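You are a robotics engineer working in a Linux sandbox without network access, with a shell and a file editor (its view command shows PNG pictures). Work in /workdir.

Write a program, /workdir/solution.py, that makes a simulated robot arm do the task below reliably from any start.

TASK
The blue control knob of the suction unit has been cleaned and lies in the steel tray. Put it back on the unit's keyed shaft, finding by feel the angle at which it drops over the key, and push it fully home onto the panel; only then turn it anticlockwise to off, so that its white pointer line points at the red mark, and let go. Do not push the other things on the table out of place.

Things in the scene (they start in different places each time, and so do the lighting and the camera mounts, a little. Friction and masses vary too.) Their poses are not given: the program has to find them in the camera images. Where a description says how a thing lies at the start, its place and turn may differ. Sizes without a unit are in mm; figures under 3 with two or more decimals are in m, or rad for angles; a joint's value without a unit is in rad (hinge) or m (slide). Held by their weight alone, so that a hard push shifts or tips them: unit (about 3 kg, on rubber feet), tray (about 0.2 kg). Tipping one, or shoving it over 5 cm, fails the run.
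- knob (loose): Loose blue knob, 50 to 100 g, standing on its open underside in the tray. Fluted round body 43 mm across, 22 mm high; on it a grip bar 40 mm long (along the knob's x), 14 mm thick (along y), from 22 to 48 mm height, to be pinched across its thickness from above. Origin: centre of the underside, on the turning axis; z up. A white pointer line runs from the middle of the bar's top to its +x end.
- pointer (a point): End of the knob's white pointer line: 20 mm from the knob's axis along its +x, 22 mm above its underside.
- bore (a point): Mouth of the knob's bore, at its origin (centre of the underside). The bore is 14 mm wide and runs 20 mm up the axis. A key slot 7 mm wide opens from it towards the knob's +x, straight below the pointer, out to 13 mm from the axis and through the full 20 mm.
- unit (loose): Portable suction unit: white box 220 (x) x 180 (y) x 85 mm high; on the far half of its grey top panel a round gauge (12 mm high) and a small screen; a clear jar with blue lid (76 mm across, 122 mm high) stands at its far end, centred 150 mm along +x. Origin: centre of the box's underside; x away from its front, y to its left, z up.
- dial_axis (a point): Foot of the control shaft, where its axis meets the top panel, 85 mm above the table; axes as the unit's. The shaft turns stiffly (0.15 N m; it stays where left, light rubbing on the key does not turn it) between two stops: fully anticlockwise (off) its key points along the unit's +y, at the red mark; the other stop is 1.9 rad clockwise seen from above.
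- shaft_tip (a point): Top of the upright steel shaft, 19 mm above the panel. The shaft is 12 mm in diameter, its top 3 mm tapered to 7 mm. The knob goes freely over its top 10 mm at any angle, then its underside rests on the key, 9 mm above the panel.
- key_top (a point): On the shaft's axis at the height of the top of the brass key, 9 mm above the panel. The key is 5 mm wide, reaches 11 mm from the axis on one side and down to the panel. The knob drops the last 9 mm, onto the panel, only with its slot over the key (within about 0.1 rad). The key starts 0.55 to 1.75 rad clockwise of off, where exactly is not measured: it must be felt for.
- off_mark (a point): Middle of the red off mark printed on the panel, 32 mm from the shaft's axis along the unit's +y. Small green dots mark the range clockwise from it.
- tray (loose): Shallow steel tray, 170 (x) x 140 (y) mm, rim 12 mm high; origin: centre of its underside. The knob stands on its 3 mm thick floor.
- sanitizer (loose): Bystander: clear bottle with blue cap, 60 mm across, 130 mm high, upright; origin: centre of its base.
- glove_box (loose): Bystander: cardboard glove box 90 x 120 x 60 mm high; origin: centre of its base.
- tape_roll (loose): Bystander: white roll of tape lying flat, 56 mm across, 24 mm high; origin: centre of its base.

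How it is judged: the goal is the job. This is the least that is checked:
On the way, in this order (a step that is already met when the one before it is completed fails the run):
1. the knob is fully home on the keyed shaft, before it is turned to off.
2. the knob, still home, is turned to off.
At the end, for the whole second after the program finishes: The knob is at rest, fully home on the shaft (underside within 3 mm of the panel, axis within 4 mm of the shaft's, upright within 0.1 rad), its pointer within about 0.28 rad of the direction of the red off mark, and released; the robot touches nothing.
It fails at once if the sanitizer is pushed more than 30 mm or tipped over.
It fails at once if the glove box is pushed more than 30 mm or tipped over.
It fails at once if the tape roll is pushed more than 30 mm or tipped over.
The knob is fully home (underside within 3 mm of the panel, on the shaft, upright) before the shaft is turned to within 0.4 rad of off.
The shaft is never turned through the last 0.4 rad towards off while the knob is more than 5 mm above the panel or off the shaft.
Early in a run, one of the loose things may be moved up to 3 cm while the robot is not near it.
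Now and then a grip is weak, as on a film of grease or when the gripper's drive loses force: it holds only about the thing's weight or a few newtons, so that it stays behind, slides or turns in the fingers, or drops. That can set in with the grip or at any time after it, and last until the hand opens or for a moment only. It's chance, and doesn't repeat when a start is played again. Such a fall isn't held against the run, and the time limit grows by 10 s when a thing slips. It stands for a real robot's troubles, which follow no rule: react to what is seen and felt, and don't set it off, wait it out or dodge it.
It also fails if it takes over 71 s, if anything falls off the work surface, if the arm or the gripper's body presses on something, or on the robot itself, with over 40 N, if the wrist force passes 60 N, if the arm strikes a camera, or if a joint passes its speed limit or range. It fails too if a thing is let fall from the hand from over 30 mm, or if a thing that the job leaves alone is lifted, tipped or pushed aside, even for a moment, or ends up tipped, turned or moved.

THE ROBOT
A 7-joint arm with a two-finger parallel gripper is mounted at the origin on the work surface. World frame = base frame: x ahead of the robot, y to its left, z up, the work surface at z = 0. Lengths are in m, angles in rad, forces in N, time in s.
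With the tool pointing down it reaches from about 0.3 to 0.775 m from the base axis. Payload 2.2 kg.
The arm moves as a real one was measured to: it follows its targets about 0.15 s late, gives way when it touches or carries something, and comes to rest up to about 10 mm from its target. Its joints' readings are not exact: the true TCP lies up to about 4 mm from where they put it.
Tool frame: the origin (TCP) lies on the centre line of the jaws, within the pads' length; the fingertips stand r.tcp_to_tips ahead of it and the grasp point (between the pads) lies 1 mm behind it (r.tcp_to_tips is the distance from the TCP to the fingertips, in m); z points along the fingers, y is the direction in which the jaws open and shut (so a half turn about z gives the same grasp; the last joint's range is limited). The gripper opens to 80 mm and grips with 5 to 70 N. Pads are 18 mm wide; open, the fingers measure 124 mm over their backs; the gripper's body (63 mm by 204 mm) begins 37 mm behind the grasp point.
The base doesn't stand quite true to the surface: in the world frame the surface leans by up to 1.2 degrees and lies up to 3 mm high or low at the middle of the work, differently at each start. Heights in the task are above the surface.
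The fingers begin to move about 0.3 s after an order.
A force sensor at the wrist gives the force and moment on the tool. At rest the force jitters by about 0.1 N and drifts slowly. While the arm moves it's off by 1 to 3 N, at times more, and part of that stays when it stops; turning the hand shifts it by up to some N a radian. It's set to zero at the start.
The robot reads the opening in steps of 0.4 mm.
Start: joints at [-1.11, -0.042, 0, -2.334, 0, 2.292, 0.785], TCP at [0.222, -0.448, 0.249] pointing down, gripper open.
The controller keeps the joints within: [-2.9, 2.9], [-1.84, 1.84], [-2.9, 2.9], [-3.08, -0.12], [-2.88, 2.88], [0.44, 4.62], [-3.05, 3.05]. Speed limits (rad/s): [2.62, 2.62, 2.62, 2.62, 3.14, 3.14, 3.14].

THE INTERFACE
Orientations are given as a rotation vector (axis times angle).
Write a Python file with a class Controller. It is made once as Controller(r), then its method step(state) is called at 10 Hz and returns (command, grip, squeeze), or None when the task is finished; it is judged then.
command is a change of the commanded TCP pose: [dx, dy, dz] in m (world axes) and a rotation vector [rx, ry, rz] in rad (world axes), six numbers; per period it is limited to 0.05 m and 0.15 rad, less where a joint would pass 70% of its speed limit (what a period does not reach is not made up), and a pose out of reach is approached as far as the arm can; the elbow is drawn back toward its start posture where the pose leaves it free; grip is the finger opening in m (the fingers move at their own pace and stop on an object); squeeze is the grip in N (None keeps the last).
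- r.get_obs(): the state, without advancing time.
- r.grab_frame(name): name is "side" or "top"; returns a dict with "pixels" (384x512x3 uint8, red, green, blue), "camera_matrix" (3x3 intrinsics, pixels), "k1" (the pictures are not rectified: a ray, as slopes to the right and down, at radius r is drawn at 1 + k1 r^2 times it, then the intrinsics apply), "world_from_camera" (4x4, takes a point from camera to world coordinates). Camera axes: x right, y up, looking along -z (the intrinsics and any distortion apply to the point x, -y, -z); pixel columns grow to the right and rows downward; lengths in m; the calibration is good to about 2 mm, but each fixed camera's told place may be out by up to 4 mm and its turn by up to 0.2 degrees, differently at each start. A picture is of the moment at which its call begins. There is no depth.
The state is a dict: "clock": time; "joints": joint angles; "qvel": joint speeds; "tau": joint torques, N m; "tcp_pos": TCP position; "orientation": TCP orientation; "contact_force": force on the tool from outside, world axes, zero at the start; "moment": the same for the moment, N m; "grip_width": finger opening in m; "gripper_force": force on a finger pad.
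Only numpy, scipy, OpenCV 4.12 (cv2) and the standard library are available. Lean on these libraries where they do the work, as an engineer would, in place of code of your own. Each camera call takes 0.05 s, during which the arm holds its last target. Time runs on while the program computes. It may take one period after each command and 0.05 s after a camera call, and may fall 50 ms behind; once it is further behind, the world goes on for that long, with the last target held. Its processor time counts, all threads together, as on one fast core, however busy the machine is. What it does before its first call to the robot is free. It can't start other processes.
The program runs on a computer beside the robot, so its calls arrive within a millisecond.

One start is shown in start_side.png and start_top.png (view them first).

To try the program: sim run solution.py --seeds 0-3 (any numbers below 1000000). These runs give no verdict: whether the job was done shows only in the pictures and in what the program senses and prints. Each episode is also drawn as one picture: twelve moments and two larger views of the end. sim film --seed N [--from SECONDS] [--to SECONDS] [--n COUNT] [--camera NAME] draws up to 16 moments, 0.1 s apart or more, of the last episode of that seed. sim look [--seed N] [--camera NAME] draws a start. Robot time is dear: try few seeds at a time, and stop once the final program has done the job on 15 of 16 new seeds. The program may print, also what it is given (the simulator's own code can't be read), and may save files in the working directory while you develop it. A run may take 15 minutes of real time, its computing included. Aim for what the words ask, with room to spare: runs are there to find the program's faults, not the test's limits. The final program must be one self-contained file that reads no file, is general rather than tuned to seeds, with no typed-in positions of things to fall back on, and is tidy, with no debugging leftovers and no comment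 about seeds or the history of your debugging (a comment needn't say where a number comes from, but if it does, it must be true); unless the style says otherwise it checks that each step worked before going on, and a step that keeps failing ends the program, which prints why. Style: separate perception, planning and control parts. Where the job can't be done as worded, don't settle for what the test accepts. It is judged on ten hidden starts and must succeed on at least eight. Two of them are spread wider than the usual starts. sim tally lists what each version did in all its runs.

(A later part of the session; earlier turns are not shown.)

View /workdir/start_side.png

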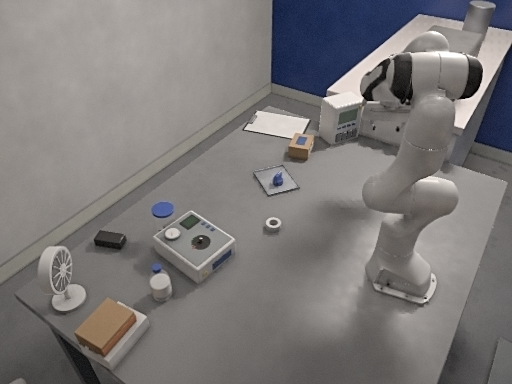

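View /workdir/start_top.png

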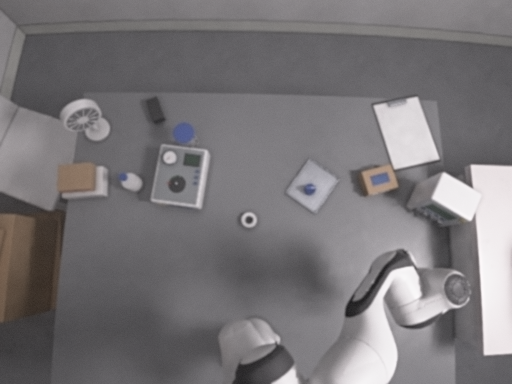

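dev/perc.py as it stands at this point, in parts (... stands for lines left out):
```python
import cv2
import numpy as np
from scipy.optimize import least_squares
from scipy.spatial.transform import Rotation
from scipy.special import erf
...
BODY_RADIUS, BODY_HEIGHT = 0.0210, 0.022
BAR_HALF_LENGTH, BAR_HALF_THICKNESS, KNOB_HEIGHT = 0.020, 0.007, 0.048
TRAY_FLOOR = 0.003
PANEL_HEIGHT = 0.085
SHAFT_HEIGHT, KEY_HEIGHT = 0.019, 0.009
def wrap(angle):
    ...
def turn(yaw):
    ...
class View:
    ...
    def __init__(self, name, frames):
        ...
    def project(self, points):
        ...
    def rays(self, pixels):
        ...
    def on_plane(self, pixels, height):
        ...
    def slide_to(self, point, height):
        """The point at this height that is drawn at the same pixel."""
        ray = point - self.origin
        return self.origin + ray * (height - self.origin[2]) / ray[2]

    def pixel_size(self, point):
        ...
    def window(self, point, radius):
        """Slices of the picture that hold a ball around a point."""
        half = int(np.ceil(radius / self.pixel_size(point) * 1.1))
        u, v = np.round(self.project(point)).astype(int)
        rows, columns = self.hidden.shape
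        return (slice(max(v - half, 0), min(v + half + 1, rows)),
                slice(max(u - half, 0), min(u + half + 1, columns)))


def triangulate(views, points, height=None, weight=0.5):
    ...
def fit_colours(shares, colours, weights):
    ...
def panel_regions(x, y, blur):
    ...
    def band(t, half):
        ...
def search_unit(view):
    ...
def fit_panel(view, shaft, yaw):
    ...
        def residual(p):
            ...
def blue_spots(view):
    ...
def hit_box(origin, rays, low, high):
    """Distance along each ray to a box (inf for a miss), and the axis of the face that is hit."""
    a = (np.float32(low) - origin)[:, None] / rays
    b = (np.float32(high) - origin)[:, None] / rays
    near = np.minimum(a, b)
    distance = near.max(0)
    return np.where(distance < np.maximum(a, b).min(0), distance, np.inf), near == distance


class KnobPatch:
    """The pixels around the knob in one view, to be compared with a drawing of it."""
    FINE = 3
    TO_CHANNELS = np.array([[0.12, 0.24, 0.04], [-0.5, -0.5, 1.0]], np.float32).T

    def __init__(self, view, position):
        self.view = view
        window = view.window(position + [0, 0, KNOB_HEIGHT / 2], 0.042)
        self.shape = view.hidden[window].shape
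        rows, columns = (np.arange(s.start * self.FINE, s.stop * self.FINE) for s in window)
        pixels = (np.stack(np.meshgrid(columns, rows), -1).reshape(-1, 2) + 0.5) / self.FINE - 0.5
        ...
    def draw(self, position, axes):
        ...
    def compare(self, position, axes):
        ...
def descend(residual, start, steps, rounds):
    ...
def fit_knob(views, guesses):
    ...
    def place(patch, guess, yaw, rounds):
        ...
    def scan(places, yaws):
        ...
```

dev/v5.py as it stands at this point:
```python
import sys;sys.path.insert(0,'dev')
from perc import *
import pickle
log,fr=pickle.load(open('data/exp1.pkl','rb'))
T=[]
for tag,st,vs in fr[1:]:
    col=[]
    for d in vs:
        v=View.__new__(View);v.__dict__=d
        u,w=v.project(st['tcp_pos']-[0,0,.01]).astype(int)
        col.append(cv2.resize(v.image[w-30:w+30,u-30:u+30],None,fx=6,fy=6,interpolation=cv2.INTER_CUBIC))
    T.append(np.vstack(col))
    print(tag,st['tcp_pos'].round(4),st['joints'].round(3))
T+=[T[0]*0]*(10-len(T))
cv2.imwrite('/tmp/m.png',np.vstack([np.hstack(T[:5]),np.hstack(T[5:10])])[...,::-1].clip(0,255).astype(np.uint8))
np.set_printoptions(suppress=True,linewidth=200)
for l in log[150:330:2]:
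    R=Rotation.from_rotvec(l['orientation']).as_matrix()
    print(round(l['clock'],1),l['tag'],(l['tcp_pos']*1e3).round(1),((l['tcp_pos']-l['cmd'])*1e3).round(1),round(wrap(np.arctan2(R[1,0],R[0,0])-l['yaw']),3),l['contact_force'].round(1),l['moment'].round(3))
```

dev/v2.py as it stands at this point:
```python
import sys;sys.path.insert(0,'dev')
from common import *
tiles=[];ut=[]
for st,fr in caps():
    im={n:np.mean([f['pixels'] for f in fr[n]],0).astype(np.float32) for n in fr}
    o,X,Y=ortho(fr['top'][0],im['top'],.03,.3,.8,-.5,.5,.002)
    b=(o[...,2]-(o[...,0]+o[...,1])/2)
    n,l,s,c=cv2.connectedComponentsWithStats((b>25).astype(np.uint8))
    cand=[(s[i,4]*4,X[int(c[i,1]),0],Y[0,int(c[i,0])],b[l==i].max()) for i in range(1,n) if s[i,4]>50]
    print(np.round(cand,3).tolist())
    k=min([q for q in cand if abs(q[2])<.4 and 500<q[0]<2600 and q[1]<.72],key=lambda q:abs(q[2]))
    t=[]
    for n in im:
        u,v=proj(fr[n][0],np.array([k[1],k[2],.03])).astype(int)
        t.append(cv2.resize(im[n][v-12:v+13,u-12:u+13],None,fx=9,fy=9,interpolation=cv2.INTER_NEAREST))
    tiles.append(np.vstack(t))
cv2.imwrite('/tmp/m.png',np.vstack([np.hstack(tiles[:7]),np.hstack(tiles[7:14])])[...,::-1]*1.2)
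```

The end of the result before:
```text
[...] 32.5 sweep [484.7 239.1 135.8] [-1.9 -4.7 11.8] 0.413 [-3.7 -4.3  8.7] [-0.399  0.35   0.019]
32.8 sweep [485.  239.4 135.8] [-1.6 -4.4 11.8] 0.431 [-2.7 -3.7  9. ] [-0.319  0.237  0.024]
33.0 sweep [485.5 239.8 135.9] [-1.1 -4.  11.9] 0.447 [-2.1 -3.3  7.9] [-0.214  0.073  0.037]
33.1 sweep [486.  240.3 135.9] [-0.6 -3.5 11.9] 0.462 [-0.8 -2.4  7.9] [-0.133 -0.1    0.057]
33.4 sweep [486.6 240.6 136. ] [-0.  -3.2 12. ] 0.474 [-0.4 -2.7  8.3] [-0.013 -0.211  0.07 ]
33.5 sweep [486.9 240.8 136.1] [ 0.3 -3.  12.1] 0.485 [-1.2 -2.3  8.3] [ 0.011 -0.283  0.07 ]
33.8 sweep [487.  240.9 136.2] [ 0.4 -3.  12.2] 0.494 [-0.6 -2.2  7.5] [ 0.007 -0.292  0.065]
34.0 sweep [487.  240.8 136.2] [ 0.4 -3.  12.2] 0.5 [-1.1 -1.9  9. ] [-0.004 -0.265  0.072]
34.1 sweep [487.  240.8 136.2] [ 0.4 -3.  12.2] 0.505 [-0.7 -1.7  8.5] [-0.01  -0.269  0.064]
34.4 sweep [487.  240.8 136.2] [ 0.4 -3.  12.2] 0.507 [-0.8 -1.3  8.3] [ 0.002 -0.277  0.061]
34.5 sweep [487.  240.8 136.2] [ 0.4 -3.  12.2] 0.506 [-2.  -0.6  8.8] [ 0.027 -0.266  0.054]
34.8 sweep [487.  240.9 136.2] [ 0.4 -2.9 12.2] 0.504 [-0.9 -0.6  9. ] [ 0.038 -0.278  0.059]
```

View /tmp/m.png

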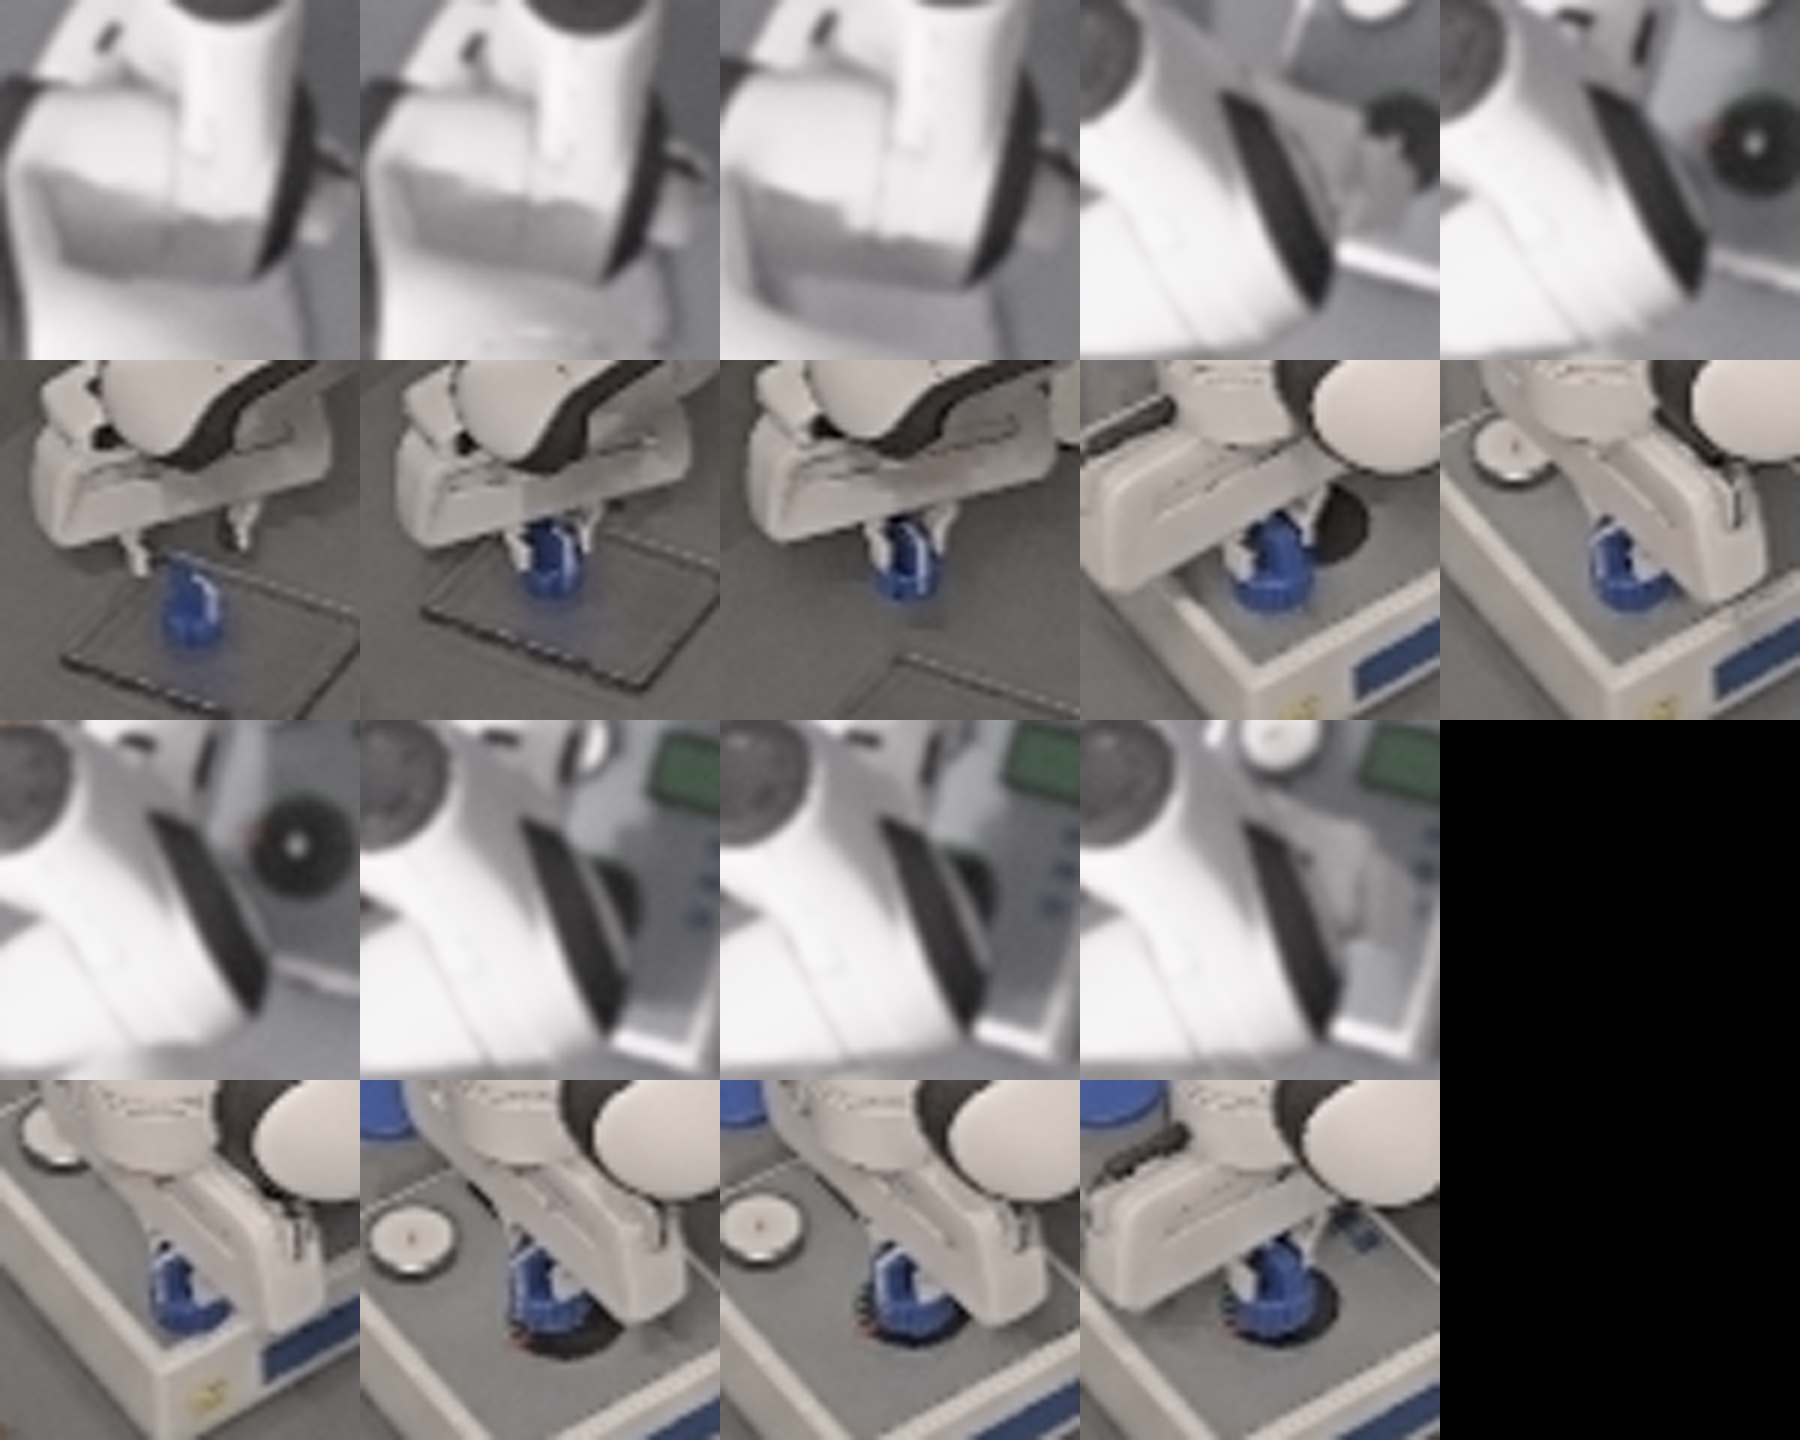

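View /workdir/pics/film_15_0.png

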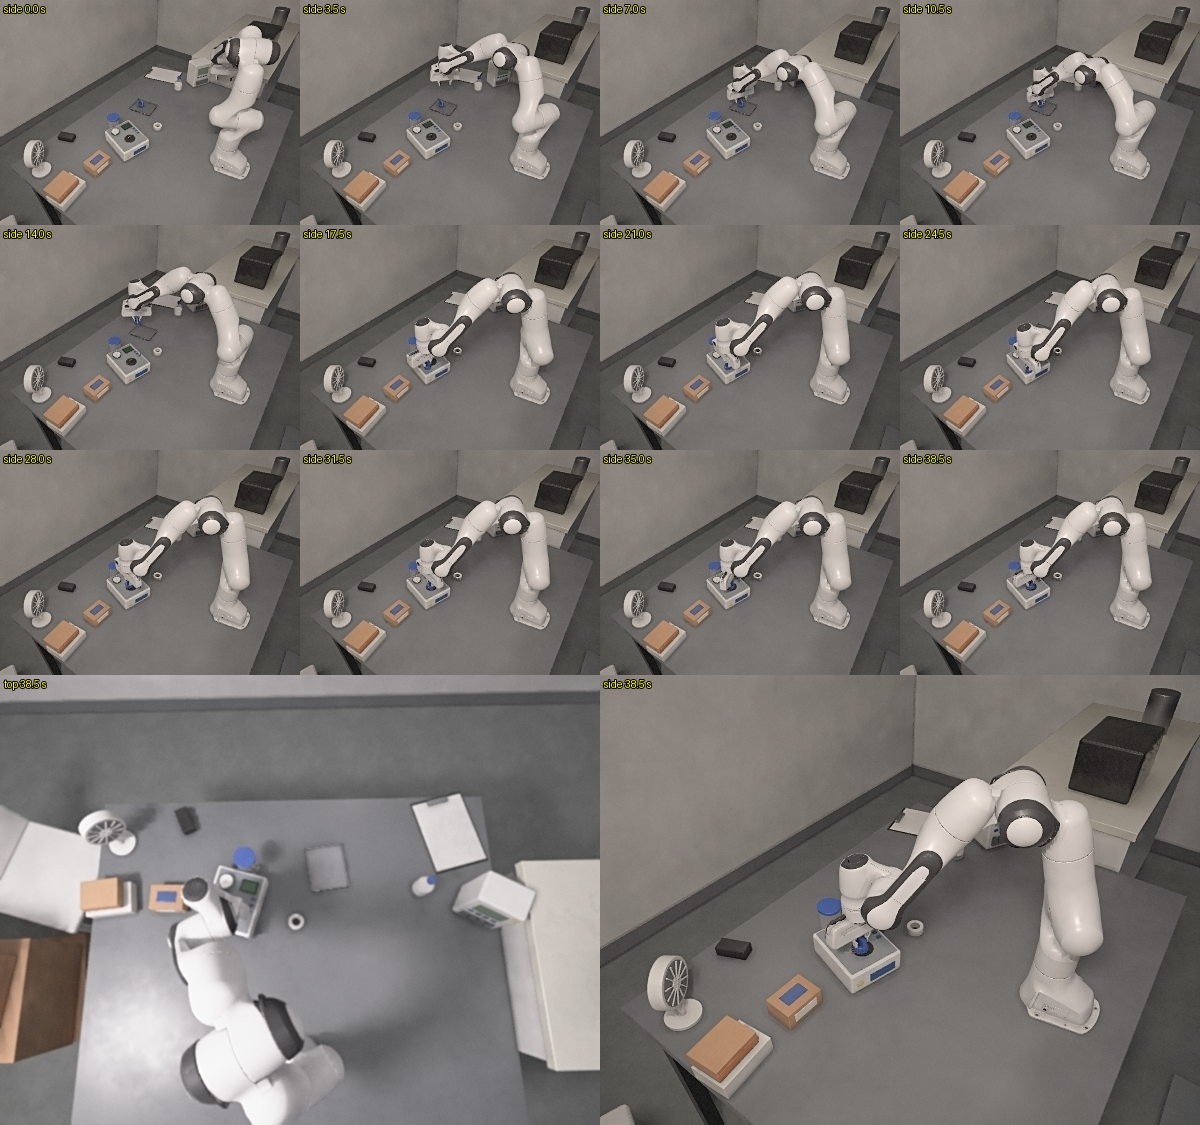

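```bash
cd /workdir; cat > dev/p1_perception.py <<'E'
"""Put the suction unit's knob back on its keyed shaft and turn it to off.

Perception fits drawn models of the panel and of the knob to the pictures.
Planning chooses grasps, angles and paths. Control steers the arm on its measured
pose and finds every height, the key and the off stop by feel.

Lengths are in m and angles in rad unless a comment says otherwise. The hand's frame is the
tool frame with z up and y reversed, so that it lines up with a knob held by its bar.
"""
from collections import deque
from dataclasses import dataclass

import cv2
import numpy as np
from scipy.optimize import least_squares
from scipy.spatial.transform import Rotation
from scipy.special import erf

cv2.setNumThreads(1)

BODY_RADIUS, BODY_HEIGHT = 0.021, 0.022
BAR_HALF_LENGTH, BAR_HALF_THICKNESS, KNOB_HEIGHT = 0.020, 0.007, 0.048
TRAY_FLOOR = 0.003
PANEL_HEIGHT, SHAFT_HEIGHT, KEY_HEIGHT = 0.085, 0.019, 0.009
UNIT_HALF = np.array([0.110, 0.090])
SHAFT_TO_CENTRE, SHAFT_TO_JAR = 0.035, 0.185      # along the unit's x
JAR_RADIUS, JAR_HEIGHT = 0.038, 0.122
BOTTLE_RADIUS, BOTTLE_HEIGHT = 0.030, 0.130
HAND_HALF = np.array([0.0315, 0.102])
TIPS_TO_HAND = 0.046
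FLIP = np.diag([1.0, -1.0, -1.0])
UP = np.array([0.0, 0.0, 1.0])


class Setback(Exception):
    """A step did not work; the job is taken up again from a new look."""


def wrap(angle):
    return (angle + np.pi) % (2 * np.pi) - np.pi


def turn(yaw, pitch=0.0):
    """Axes turned about the vertical, then about their own y."""
    c, s, cp, sp = np.cos(yaw), np.sin(yaw), np.cos(pitch), np.sin(pitch)
    return np.array([[c * cp, -s, c * sp], [s * cp, c, s * sp], [-sp, 0.0, cp]])


def heading(vector):
    return np.arctan2(vector[1], vector[0])


def corners(half, bottom, top):
    return np.array([[x * half[0], y * half[1], z] for x in (-1, 1) for y in (-1, 1) for z in (bottom, top)])


# =============================================================================
# Perception
# =============================================================================

@dataclass
class Unit:
    shaft: np.ndarray       # foot of the shaft
    yaw: float
    seen_at: dict           # the foot as each camera alone places it, at the panel's nominal height
    height_error: float     # by how much the two cameras together misjudge the panel's height

    @property
    def off(self):
        return self.yaw + np.pi / 2

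    def point(self, x, y, z=0.0):
        """A point given from the foot of the shaft, in the unit's axes."""
        return self.shaft + turn(self.yaw) @ [x, y, z]

    def covers(self, point, margin=0.0):
        local = (point - self.point(SHAFT_TO_CENTRE, 0)) @ turn(self.yaw)
        return bool(np.all(abs(local[:2]) < UNIT_HALF + margin))


@dataclass
class Knob:
    position: np.ndarray    # centre of the underside
    yaw: float
    seen_at: dict           # the position as each camera alone places it
    misfit: float           # share of the picture's contrast that the model leaves unexplained


class View:
    """The mean of some frames of one camera, with its geometry and what the robot hides in it."""

    def __init__(self, name, frames):
        self.name = name
        self.image = np.mean([f["pixels"] for f in frames], axis=0, dtype=np.float32)
        self.matrix = np.asarray(frames[0]["camera_matrix"], float)
        self.k1 = float(frames[0]["k1"])
        pose = np.asarray(frames[0]["world_from_camera"], float)
        self.axes, self.origin = pose[:3, :3] @ FLIP, pose[:3, 3]
        self.behind_hand = np.zeros(self.image.shape[:2], np.uint8)
        self.behind_arm = self.behind_hand.copy()

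    def project(self, points):
        local = (points - self.origin) @ self.axes
        slope = local[..., :2] / local[..., 2:]
        slope = slope * (1 + self.k1 * np.minimum((slope ** 2).sum(-1, keepdims=True), 2.0))
        return slope * np.diag(self.matrix)[:2] + self.matrix[:2, 2]

    def rays(self, pixels):
        slope = drawn = (pixels - self.matrix[:2, 2]) / np.diag(self.matrix)[:2]
        for _ in range(5):
            slope = drawn / (1 + self.k1 * (slope ** 2).sum(-1, keepdims=True))
        rays = slope @ self.axes[:, :2].T + self.axes[:, 2]
        return rays / np.linalg.norm(rays, axis=-1, keepdims=True)

    def on_plane(self, pixels, height):
        rays = self.rays(pixels)
        return self.origin + rays * (height - self.origin[2]) / rays[..., 2:]

    def slide_to(self, point, height):
        """The point at this height that is drawn at the same pixel."""
        ray = point - self.origin
        return self.origin + ray * (height - self.origin[2]) / ray[2]

    def pixel_size(self, point):
        return -((self.origin - point) @ self.axes[:, 2]) / self.matrix[0, 0]

    def window(self, point, radius):
        """Slices of the picture that hold a ball around a point."""
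        half = int(np.ceil(radius / self.pixel_size(point)))
        centre = np.round(self.project(point)).astype(int)[::-1]
        centre = np.clip(centre, 0, np.array(self.image.shape[:2]) - 1)
        return tuple(slice(max(c - half, 0), min(c + half + 1, n)) for c, n in zip(centre, self.image.shape))

    def outline(self, points):
        """Mask of the convex hull of some points."""
        hull = cv2.convexHull(np.round(self.project(points)).astype(np.int32))
        return cv2.fillConvexPoly(np.zeros_like(self.behind_hand), hull, 1)

    def share_of(self, mask, point, radius):
        return mask[self.window(point, radius)].mean()

    def mark_robot(self, joints, tips, axes):
        self.behind_hand = self.outline(tips + corners(HAND_HALF + 0.004, TIPS_TO_HAND - 0.003, 0.11) @ axes.T)
        self.behind_arm = self.behind_hand | self.outline(tips + corners((0.025, 0.045), -0.045, 0.05) @ axes.T)
        points = joint_points(joints) + [tips + 0.11 * axes[:, 2]]
        for a, b, radius in zip(points, points[1:], (0.09, 0.09, 0.09, 0.10, 0.075, 0.06)):
            ends = [tuple(int(c) for c in self.project(p)) for p in (a, b)]
            cv2.line(self.behind_arm, *ends, 1, int(2 * radius / min(self.pixel_size(a), self.pixel_size(b))))


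def joint_points(joints):
    """Base, shoulder, both ends of the elbow and both ends of the wrist, from the arm's link table."""
    links = ((0, 0.333, 0), (0, 0, -1), (0, 0.316, 1), (0.0825, 0, 1), (-0.0825, 0.384, -1), (0, 0, 1), (0.088, 0, 1))
    axes, points = np.eye(3), [np.zeros(3)]
    for angle, (length, offset, twist) in zip(joints, links):
        axes = axes @ Rotation.from_rotvec([twist * np.pi / 2, 0, 0]).as_matrix()
        if length or offset:
            points.append(points[-1] + axes @ [length, 0, offset])
        axes = axes @ turn(angle)
    return points


def triangulate(views, points, height=None):
    """The point nearest to the cameras' rays through the points, and by how much they miss it.

    With a height given, the point is drawn towards it.
    """
    rows, values = [], []
    for view, point in zip(views, points):
        ray = (point - view.origin) / np.linalg.norm(point - view.origin)
        rows.append(np.eye(3) - np.outer(ray, ray))
        values.append(rows[-1] @ point)
    if height is not None:
        rows.append([0.7 * UP])
        values.append([0.7 * height])
    rows, values = np.vstack(rows), np.concatenate(values)
    point = np.linalg.lstsq(rows, values, rcond=None)[0]
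    return point, np.linalg.norm(rows @ point - values)


# ---- the unit ---------------------------------------------------------------

def panel_regions(x, y, blur):
    """Shares of the panel's printed parts at points given from the shaft's axis; all in mm."""
    def band(t, half):
        return (erf((half - t) / blur) + erf((half + t) / blur)) / 2

    radius = np.hypot(x, y)
    disc = (1 + erf((31.1 - radius) / blur)) / 2
    screen = band(x - 96, 23.5) * band(y + 40, 30.5)
    glass = band(x - 96, 20.0) * band(y + 40, 27.0)
    buttons = band(y + 66.5, 7) * (band(x - 12, 5) + band(x - 34, 5) + band(x - 56, 5))
    mark = band(x, 3) * band(y - 32, 6)
    dots = band(radius - 31, 2.5) * band((np.arctan2(y, x) - 0.5) * 31, 26)
    return np.stack([disc, screen, glass, buttons, mark, dots], -1)


def search_panel(view, low, high, yaws):
    """Rough foot of the shaft and turn of the unit: the best match of the panel in an area."""
    step, half = 0.005, 29
    x, y = np.mgrid[low[0]:high[0]:step, low[1]:high[1]:step]
    grid = np.stack([x, y, np.full_like(x, PANEL_HEIGHT)], -1)
    pixels = view.project(grid).astype(np.float32)
    plan = np.log(cv2.remap(view.image[..., 0], pixels, None, cv2.INTER_LINEAR) + 20)
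    free = 1 - np.float32(cv2.remap(view.behind_arm, pixels, None, cv2.INTER_NEAREST))
    plan = free * (plan - cv2.GaussianBlur(plan * free, (0, 0), 6) / (cv2.GaussianBlur(free, (0, 0), 6) + 1e-3))

    x, y = np.mgrid[-half:half + 1, -half:half + 1] * step * 1000
    regions = panel_regions(x + 1000 * SHAFT_TO_CENTRE, y, 5.0)
    rim = (abs(x) < 112) & (abs(y) < 92) & ((abs(x) > 101) | (abs(y) > 81))
    gauge = np.hypot(x - 60, y - 44) < 24
    pattern = np.float32(0.6 * rim + 0.7 * gauge - regions[..., 0] - regions[..., 1])
    pattern -= cv2.GaussianBlur(pattern, (0, 0), 6)

    matches = []
    for yaw in yaws:
        turned = cv2.warpAffine(pattern, cv2.getRotationMatrix2D((half, half), np.degrees(yaw), 1.0), pattern.shape)
        _, score, _, (column, row) = cv2.minMaxLoc(cv2.matchTemplate(plan, turned, cv2.TM_CCOEFF_NORMED))
        matches.append((score, grid[row + half, column + half] - turn(yaw)[:, 0] * SHAFT_TO_CENTRE, yaw))
    return max(matches, key=lambda match: match[0])[1:]


def colour_residual(shares, colours):
    """What is left when each region of a model is given its best colour."""
    normal = shares.T @ shares + 1e-3 * np.eye(shares.shape[1])
    return (shares @ np.linalg.solve(normal, shares.T @ colours) - colours).ravel()


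def fit_panel(view, shaft, yaw):
    """Foot of the shaft and turn of the unit in one view, or None if the panel is not seen well."""
    window = view.window(shaft + turn(yaw)[:, 0] * SHAFT_TO_CENTRE, 0.14)
    ground = view.on_plane(np.stack(np.mgrid[window][::-1], -1).reshape(-1, 2), shaft[2])
    colours = view.image[window].reshape(-1, 3)
    free = view.behind_arm[window].ravel() == 0
    blur = 1000 * view.pixel_size(shaft) * (1.3 if view.name == "top" else 0.9)
    for _ in range(2):
        x, y, _ = 1000 * ((ground - shaft) @ turn(yaw)).T
        use = (abs(x - 35) < 94) & (abs(y) < 75)
        if free[use].mean() < 0.5 or free[np.hypot(x, y) < 36].mean() < 0.6:
            return None
        use &= free
        shaft_and_gauge = (((0, 0, 0), 0.011, SHAFT_HEIGHT), ((0.095, 0.044, 0), 0.033, 0.012))
        for centre, radius, height in shaft_and_gauge:
            for level in (0, height / 2, height):
                drawn = view.slide_to(shaft + turn(yaw) @ centre + level * UP, shaft[2])
                use &= np.linalg.norm(ground - drawn, axis=1) > radius
        x, y, seen = x[use], y[use], colours[use]
        shading = np.stack([np.ones_like(x), x / 100, y / 100, x * x / 1e4, x * y / 1e4, y * y / 1e4], -1)

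        def residual(p):
            local = np.stack([x - p[0], y - p[1]], -1) @ turn(p[2] / 100)[:2, :2]
            return colour_residual(np.hstack([shading, panel_regions(*local.T, blur)]), seen)

        fit = least_squares(residual, np.zeros(3), loss="soft_l1", f_scale=6.0, x_scale=3.0,
                            xtol=1e-2, ftol=1e-3, max_nfev=12)
        shaft = shaft + turn(yaw) @ [fit.x[0] / 1000, fit.x[1] / 1000, 0]
        yaw = yaw + fit.x[2] / 100
    misfit = np.sum(fit.fun ** 2) / np.sum(colour_residual(shading, seen) ** 2)
    return (shaft, yaw) if misfit < 0.45 else None


def find_unit(views):
    """Look for the unit over the whole of the arm's reach."""
    rough = search_panel(views[0], (0.1, -0.7), (1.0, 0.7), np.arange(-np.pi, np.pi, 0.12))
    fits = [fit_panel(views[0], *rough)]
    if fits[0] is not None:
        fits.append(refit_panel(views[1], *fits[0]))
    if fits[-1] is None:
        raise Setback("the unit's panel was not found in the pictures")
    places = [fit[0] for fit in fits]
    shaft = triangulate(views, places, PANEL_HEIGHT)[0]
    return Unit(np.append(shaft[:2], PANEL_HEIGHT), fits[0][1], {v.name: p for v, p in zip(views, places)},
                triangulate(views, places)[0][2] - PANEL_HEIGHT)


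def refit_panel(view, shaft, yaw):
    centre = (shaft + turn(yaw)[:, 0] * SHAFT_TO_CENTRE)[:2]
    return fit_panel(view, *search_panel(view, centre - 0.2, centre + 0.2, yaw + np.linspace(-0.2, 0.2, 5)))


def follow_unit(views, unit):
    """The unit again, in case it was moved; None if no camera sees enough of it."""
    fits = {view.name: refit_panel(view, unit.seen_at[view.name], unit.yaw) for view in views}
    fits = {name: fit for name, fit in fits.items() if fit is not None}
    if not fits:
        return None
    shift = min((fit[0] - unit.seen_at[name] for name, fit in fits.items()), key=np.linalg.norm)
    if np.linalg.norm(shift) < 0.002:
        return unit
    seen_at = {name: fits[name][0] if name in fits else place + shift for name, place in unit.seen_at.items()}
    return Unit(unit.shaft + shift, next(iter(fits.values()))[1], seen_at, unit.height_error)


def behind_unit(view, unit, point):
    """Mask of the jar's lid, and of the box where it stands between the camera and a point."""
    seen = Unit(unit.seen_at[view.name], unit.yaw, {}, 0.0)
    ring = [(SHAFT_TO_JAR + 0.045 * np.cos(a), 0.045 * np.sin(a)) for a in np.arange(0, 2 * np.pi, 0.5)]
    lid = JAR_HEIGHT - PANEL_HEIGHT
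    mask = view.outline(np.array([seen.point(x, y, z) for x, y in ring for z in (lid - 0.012, lid)]))
    if point[2] < PANEL_HEIGHT / 2:
        centre, axes = seen.point(SHAFT_TO_CENTRE, 0), turn(unit.yaw)
        camera, thing = (((p - centre) @ axes)[:2] for p in (view.origin, point))
        if not np.any((abs(thing) > UNIT_HALF) & (camera * np.sign(thing) > UNIT_HALF)):
            mask |= view.outline(centre + corners(UNIT_HALF + 0.003, -PANEL_HEIGHT, 0) @ axes.T)
    return mask


# ---- the knob ---------------------------------------------------------------

def blue_spots(view, hidden):
    """Centres and areas, in pixels, of the picture's blue patches."""
    red, green, blue = cv2.split(cv2.GaussianBlur(view.image, (0, 0), 0.7))
    mask = np.uint8(((blue - (red + green) / 2) / (blue + 25) > 0.16) & (hidden == 0))
    mask = cv2.morphologyEx(mask, cv2.MORPH_CLOSE, np.ones((3, 3), np.uint8))
    _, _, stats, centres = cv2.connectedComponentsWithStats(mask)
    return [(c, area) for c, area in zip(centres[1:], stats[1:, cv2.CC_STAT_AREA]) if 12 <= area < 600]


def hit_box(origin, rays, low, high):
    """Distance along each ray to a box (inf for a miss), and which axis's face it meets."""
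    a, b = ((np.float32(side) - origin)[:, None] / rays for side in (low, high))
    near = np.minimum(a, b)
    distance = near.max(0)
    return np.where(distance < np.maximum(a, b).min(0), distance, np.inf), near == distance


def descend(residual, start, steps, rounds):
    """Gauss-Newton with difference steps wide enough for a model drawn in pixels."""
    p, steps = np.array(start, float), np.asarray(steps, float)
    r = residual(p)
    for _ in range(rounds):
        slopes = np.stack([(residual(p + d) - residual(p - d)) / 2 for d in np.diag(steps)], -1)
        move = np.clip(-np.linalg.lstsq(slopes, r, rcond=None)[0], -4, 4)
        trial = residual(p + move * steps)
        if trial @ trial >= r @ r:
            break
        p, r = p + move * steps, trial
        if abs(move).max() < 0.15:
            break
    return p


class KnobPatch:
    """The pixels around the knob in one view, to be compared with a drawing of it.

    Brightness and blueness are compared apart, as the cameras blur colour more than brightness.
    Each face takes whatever shade fits best, so the lighting need not be known.
    """
    FINE = 3
    TO_CHANNELS = np.array([[0.12, 0.24, 0.04], [-0.5, -0.5, 1.0]], np.float32).T
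    LINE_CONTRAST = (50.0, -30.0)

    def __init__(self, view, centre, hidden, held=False, backdrop=None):
        self.view, self.held = view, held
        window = view.window(centre, 0.044)
        self.shape = hidden[window].shape
        rows, columns = (np.arange(s.start * self.FINE, s.stop * self.FINE) for s in window)
        pixels = (np.stack(np.meshgrid(columns, rows), -1).reshape(-1, 2) + 0.5) / self.FINE - 0.5
        self.rays = np.ascontiguousarray(view.rays(pixels).T, np.float32)
        self.weights = np.float32(hidden[window].ravel() == 0)
        self.channels = view.image[window].reshape(-1, 3) @ self.TO_CHANNELS * self.weights[:, None]
        v, u = np.mgrid[-1:1:self.shape[0] * 1j, -1:1:self.shape[1] * 1j].reshape(2, -1)
        self.ground = np.stack([np.ones_like(u), u, v], -1)
        if backdrop is not None:
            self.ground = np.hstack([self.ground, backdrop.image[window].reshape(-1, 3) @ self.TO_CHANNELS / 30])
        self.blurs = (0.9, 1.6) if view.name == "top" else (0.3, 1.3)

    def draw(self, position, axes):
        """Each pixel's share of: anything, the pointer line, and the single faces."""
        origin = np.float32((self.view.origin - position) @ axes)
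        rays = np.float32(axes.T) @ self.rays
        flat = rays[0] ** 2 + rays[1] ** 2 + 1e-9
        closest = -(origin[0] * rays[0] + origin[1] * rays[1]) / flat
        miss = (origin[0] + closest * rays[0]) ** 2 + (origin[1] + closest * rays[1]) ** 2
        chord = np.sqrt(np.maximum(BODY_RADIUS ** 2 - miss, 0) / flat)
        ends = -origin[2] / rays[2], (BODY_HEIGHT - origin[2]) / rays[2]
        cap = np.minimum(*ends)
        body = np.maximum(closest - chord, cap)
        body[body >= np.minimum(closest + chord, np.maximum(*ends))] = np.inf
        bar, face = hit_box(origin, rays, (-BAR_HALF_LENGTH, -BAR_HALF_THICKNESS, BODY_HEIGHT),
                            (BAR_HALF_LENGTH, BAR_HALF_THICKNESS, KNOB_HEIGHT))
        fingers = np.full_like(bar, np.inf)
        if self.held:
            for side in (-1, 1):
                for low, high in (((-0.009, side * 0.007, 0.022), (0.009, side * 0.016, 0.042)),
                                  ((-0.010, side * 0.010, 0.042), (0.010, side * 0.025, 0.070))):
                    fingers = np.minimum(fingers, hit_box(origin, rays, low, high)[0])
        nearest = np.minimum(np.minimum(bar, body), fingers)
        anything = nearest < np.inf
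        on_bar, on_body = anything & (bar == nearest), anything & (body == nearest)
        x, y, _ = origin[:, None] + rays * np.where(anything, nearest, 0)
        wall = on_body & (body > cap)
        lid = on_body & ~wall
        layers = [anything, on_bar & (abs(y) < 0.0016) & (x > 0), anything & (fingers == nearest),
                  wall, wall * x / BODY_RADIUS, wall * y / BODY_RADIUS,
                  lid & (y > 0), lid & (y <= 0), on_bar & face[0], on_bar & face[1]]
        fine = np.stack(layers, -1, dtype=np.float32).reshape(self.shape[0] * self.FINE, self.shape[1] * self.FINE, -1)
        return cv2.resize(fine, self.shape[::-1], interpolation=cv2.INTER_AREA)

    def compare(self, position, axes):
        drawing = self.draw(position, axes)
        restraint = np.r_[0.01, 0.55, 0.05, np.full(drawing.shape[2] - 3, 0.7), np.full(self.ground.shape[1], 0.01)]
        residuals = []
        for seen, blur, contrast in zip(self.channels.T, self.blurs, self.LINE_CONTRAST):
            shares = cv2.GaussianBlur(drawing, (0, 0), blur).reshape(len(seen), -1)
            shares = np.hstack([shares, (1 - shares[:, :1]) * self.ground]) * self.weights[:, None]
            usual = np.zeros(len(restraint))
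            usual[1] = contrast
            shades = np.linalg.solve(shares.T @ shares + np.diag(restraint ** 2), shares.T @ seen + restraint ** 2 * usual)
            residuals += [shares @ shades - seen, restraint * (shades - usual)]
        return np.concatenate(residuals)

    def misfit(self, position, axes):
        plain = colour_residual(self.ground * self.weights[:, None], self.channels)
        return np.sum(self.compare(position, axes) ** 2) / (plain @ plain + 1e-6)

    def place(self, position, axes, rounds=2):
        """The best position at the given height."""
        xy = descend(lambda p: self.compare(np.append(p, position[2]), axes), position[:2], (0.001, 0.001), rounds)
        return np.append(xy, position[2])


def fit_upright(patches, places):
    """Fit a standing knob's place in each patch and its turn in all together."""
    def costs(places, yaws):
        return np.array([np.mean([np.log(patch.misfit(p, turn(yaw))) for patch, p in zip(patches, places)])
                         for yaw in yaws])

    places = [patch.place(p, turn(0.0)) for patch, p in zip(patches, places)]
    yaws = np.arange(0, 2 * np.pi, np.pi / 8)
    first = yaws[costs(places, yaws).argmin()]
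    fits = []
    for yaw in (first, first + np.pi):
        for spread in (0.3, 0.15):
            places = [patch.place(p, turn(yaw)) for patch, p in zip(patches, places)]
            offsets = np.linspace(-spread, spread, 5)
            values = costs(places, yaw + offsets)
            a, b, _ = np.polyfit(offsets, values, 2)
            yaw += np.clip(-b / (2 * a), -spread, spread) if a > 0 else offsets[values.argmin()]
        fits.append((np.exp(values.min()), wrap(yaw), places))
    misfit, yaw, places = min(fits, key=lambda fit: fit[0])
    views = [patch.view for patch in patches]
    position = triangulate(views, places, places[0][2])[0]
    return Knob(np.append(position[:2], places[0][2]), yaw, {v.name: p for v, p in zip(views, places)}, misfit)


def fit_held(view, position, axes, backdrop):
    """Where the knob in the hand is seen, at the given height, and the misfit there."""
    hidden = view.behind_hand
    spots = [view.on_plane(c, position[2] + 0.018) - 0.018 * UP for c, _ in blue_spots(view, hidden)]
    spots = [p for p in spots if np.linalg.norm(p - position) < 0.03]
    if not spots:
        return position, 1.0
    position = min(spots, key=lambda p: np.linalg.norm(p - position))
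    patch = KnobPatch(view, position + 0.02 * UP, hidden, held=True, backdrop=backdrop)
    position = patch.place(position, axes, 6)
    return position, patch.misfit(position, axes)
E
cat > dev/t2.py <<'E'
import sys,time,pickle;sys.path.insert(0,'dev')
from p1_perception import *
np.set_printoptions(suppress=True,linewidth=200)
log,fr=pickle.load(open('data/exp1.pkl','rb'))
def mk(d,st):
    v=View.__new__(View);v.__dict__=dict(d);v.behind_hand=v.behind_arm=d['hidden']
    H=Rotation.from_rotvec(st['orientation']).as_matrix()@FLIP
    v.mark_robot(st['joints'],st['tcp_pos']-H[:,2]*.008,H);return v,H
V0=[mk(d,fr[0][1])[0] for d in fr[0][2]];U=find_unit(V0);print(U)
T=[]
for tag,st,vs in fr[1:]:
    V=[mk(d,st)[0] for d in vs];v,H=mk(vs[1],st)
    bore=st['tcp_pos']-H[:,2]*.03
    g=bore+[0,0,.085-.0877]
    t=time.time();p,m=fit_held(v,g,H,V0[1]);p2,m2=fit_held(v,g,H,None)
    print(tag,round(heading(H[:,0]),2),((p-g)*1e3).round(1),round(m,2),((p2-g)*1e3).round(1),round(m2,2),'to shaft',((p-U.seen_at['side'])*1e3).round(1),round(time.time()-t,2),[None if (f:=refit_panel(w,U.seen_at[w.name],U.yaw)) is None else ((f[0]-U.seen_at[w.name])*1e3).round(1) for w in V])
    if tag in('lift','panel'): T.append(np.hstack([w.image*(1-.3*w.behind_arm[...,None]*np.array([0,1,1]))*(1-.3*w.behind_hand[...,None]*np.array([1,0,1])) for w in V]))
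cv2.imwrite('/tmp/m.png',cv2.resize(np.vstack(T)[...,::-1].astype(np.uint8),None,fx=1.6,fy=1.6))
print(joint_points(st['joints'])[-1],st['tcp_pos']+H[:,2]*.2104)
E
python3 dev/t2.py
```

View /tmp/m.png

```text
Unit(shaft=array([0.49285052, 0.24232101, 0.085     ]), yaw=np.float64(-0.28514391669200245), seen_at={'top': array([0.4959634 , 0.24304344, 0.085     ]), 'side': array([0.48787862, 0.24340655, 0.085     ])}, height_error=np.float64(-0.00305742944126447))
settle 2.63 [0. 0. 0.] 1.0 [0. 0. 0.] 1.0 to shaft [ 203.3 -367.4  -41.2] 0.01 [array([  2.5, -17.1,   0. ]), array([  2.6, -16.8,   0. ])]
touch 2.63 [-15.   14.3  -0. ] 1.11 [-15.2  14.7  -0. ] 0.32 to shaft [ 186.8 -352.2  -80.9] 0.03 [array([  2.5, -17.1,   0. ]), array([  2.7, -16.8,   0. ])]
lift 2.63 [-11.2  11.9   0. ] 0.27 [-12.   13.1   0. ] 0.27 to shaft [ 203.1 -357.5   37.9] 0.07 [array([  2.5, -17.1,   0. ]), array([  2.8, -16.7,   0. ])]
carry -0.26 [-14.8  10.4   0. ] 0.3 [-15.4  10.9   0. ] 0.29 to shaft [-37.4  58.7  31.1] 0.06 [None, None]
carry 1.31 [-19.4  21.6  -0. ] 0.28 [-19.4  21.4  -0. ] 0.27 to shaft [-41.9  69.1  31.5] 0.08 [None, None]
panel 1.31 [-17.   22.6  -0. ] 0.31 [-17.   22.5  -0. ] 0.36 to shaft [-42.2  67.1  -0. ] 0.08 [None, None]
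over 1.32 [0. 0. 0.] 1.0 [0. 0. 0.] 1.0 to shaft [ 4.2 -1.7 28.4] 0.01 [None, None]
enter 1.32 [0. 0. 0.] 1.0 [0. 0. 0.] 1.0 to shaft [-3.6 -4.9 18.1] 0.01 [None, None]
sweep -0.26 [-17.7   9.8  -0. ] 0.31 [-17.8   9.8  -0. ] 0.26 to shaft [-18.5   7.1  18.2] 0.04 [None, None]
[0.48613417 0.24159955 0.34708903] [0.48613709 0.2415968  0.34628905]
```

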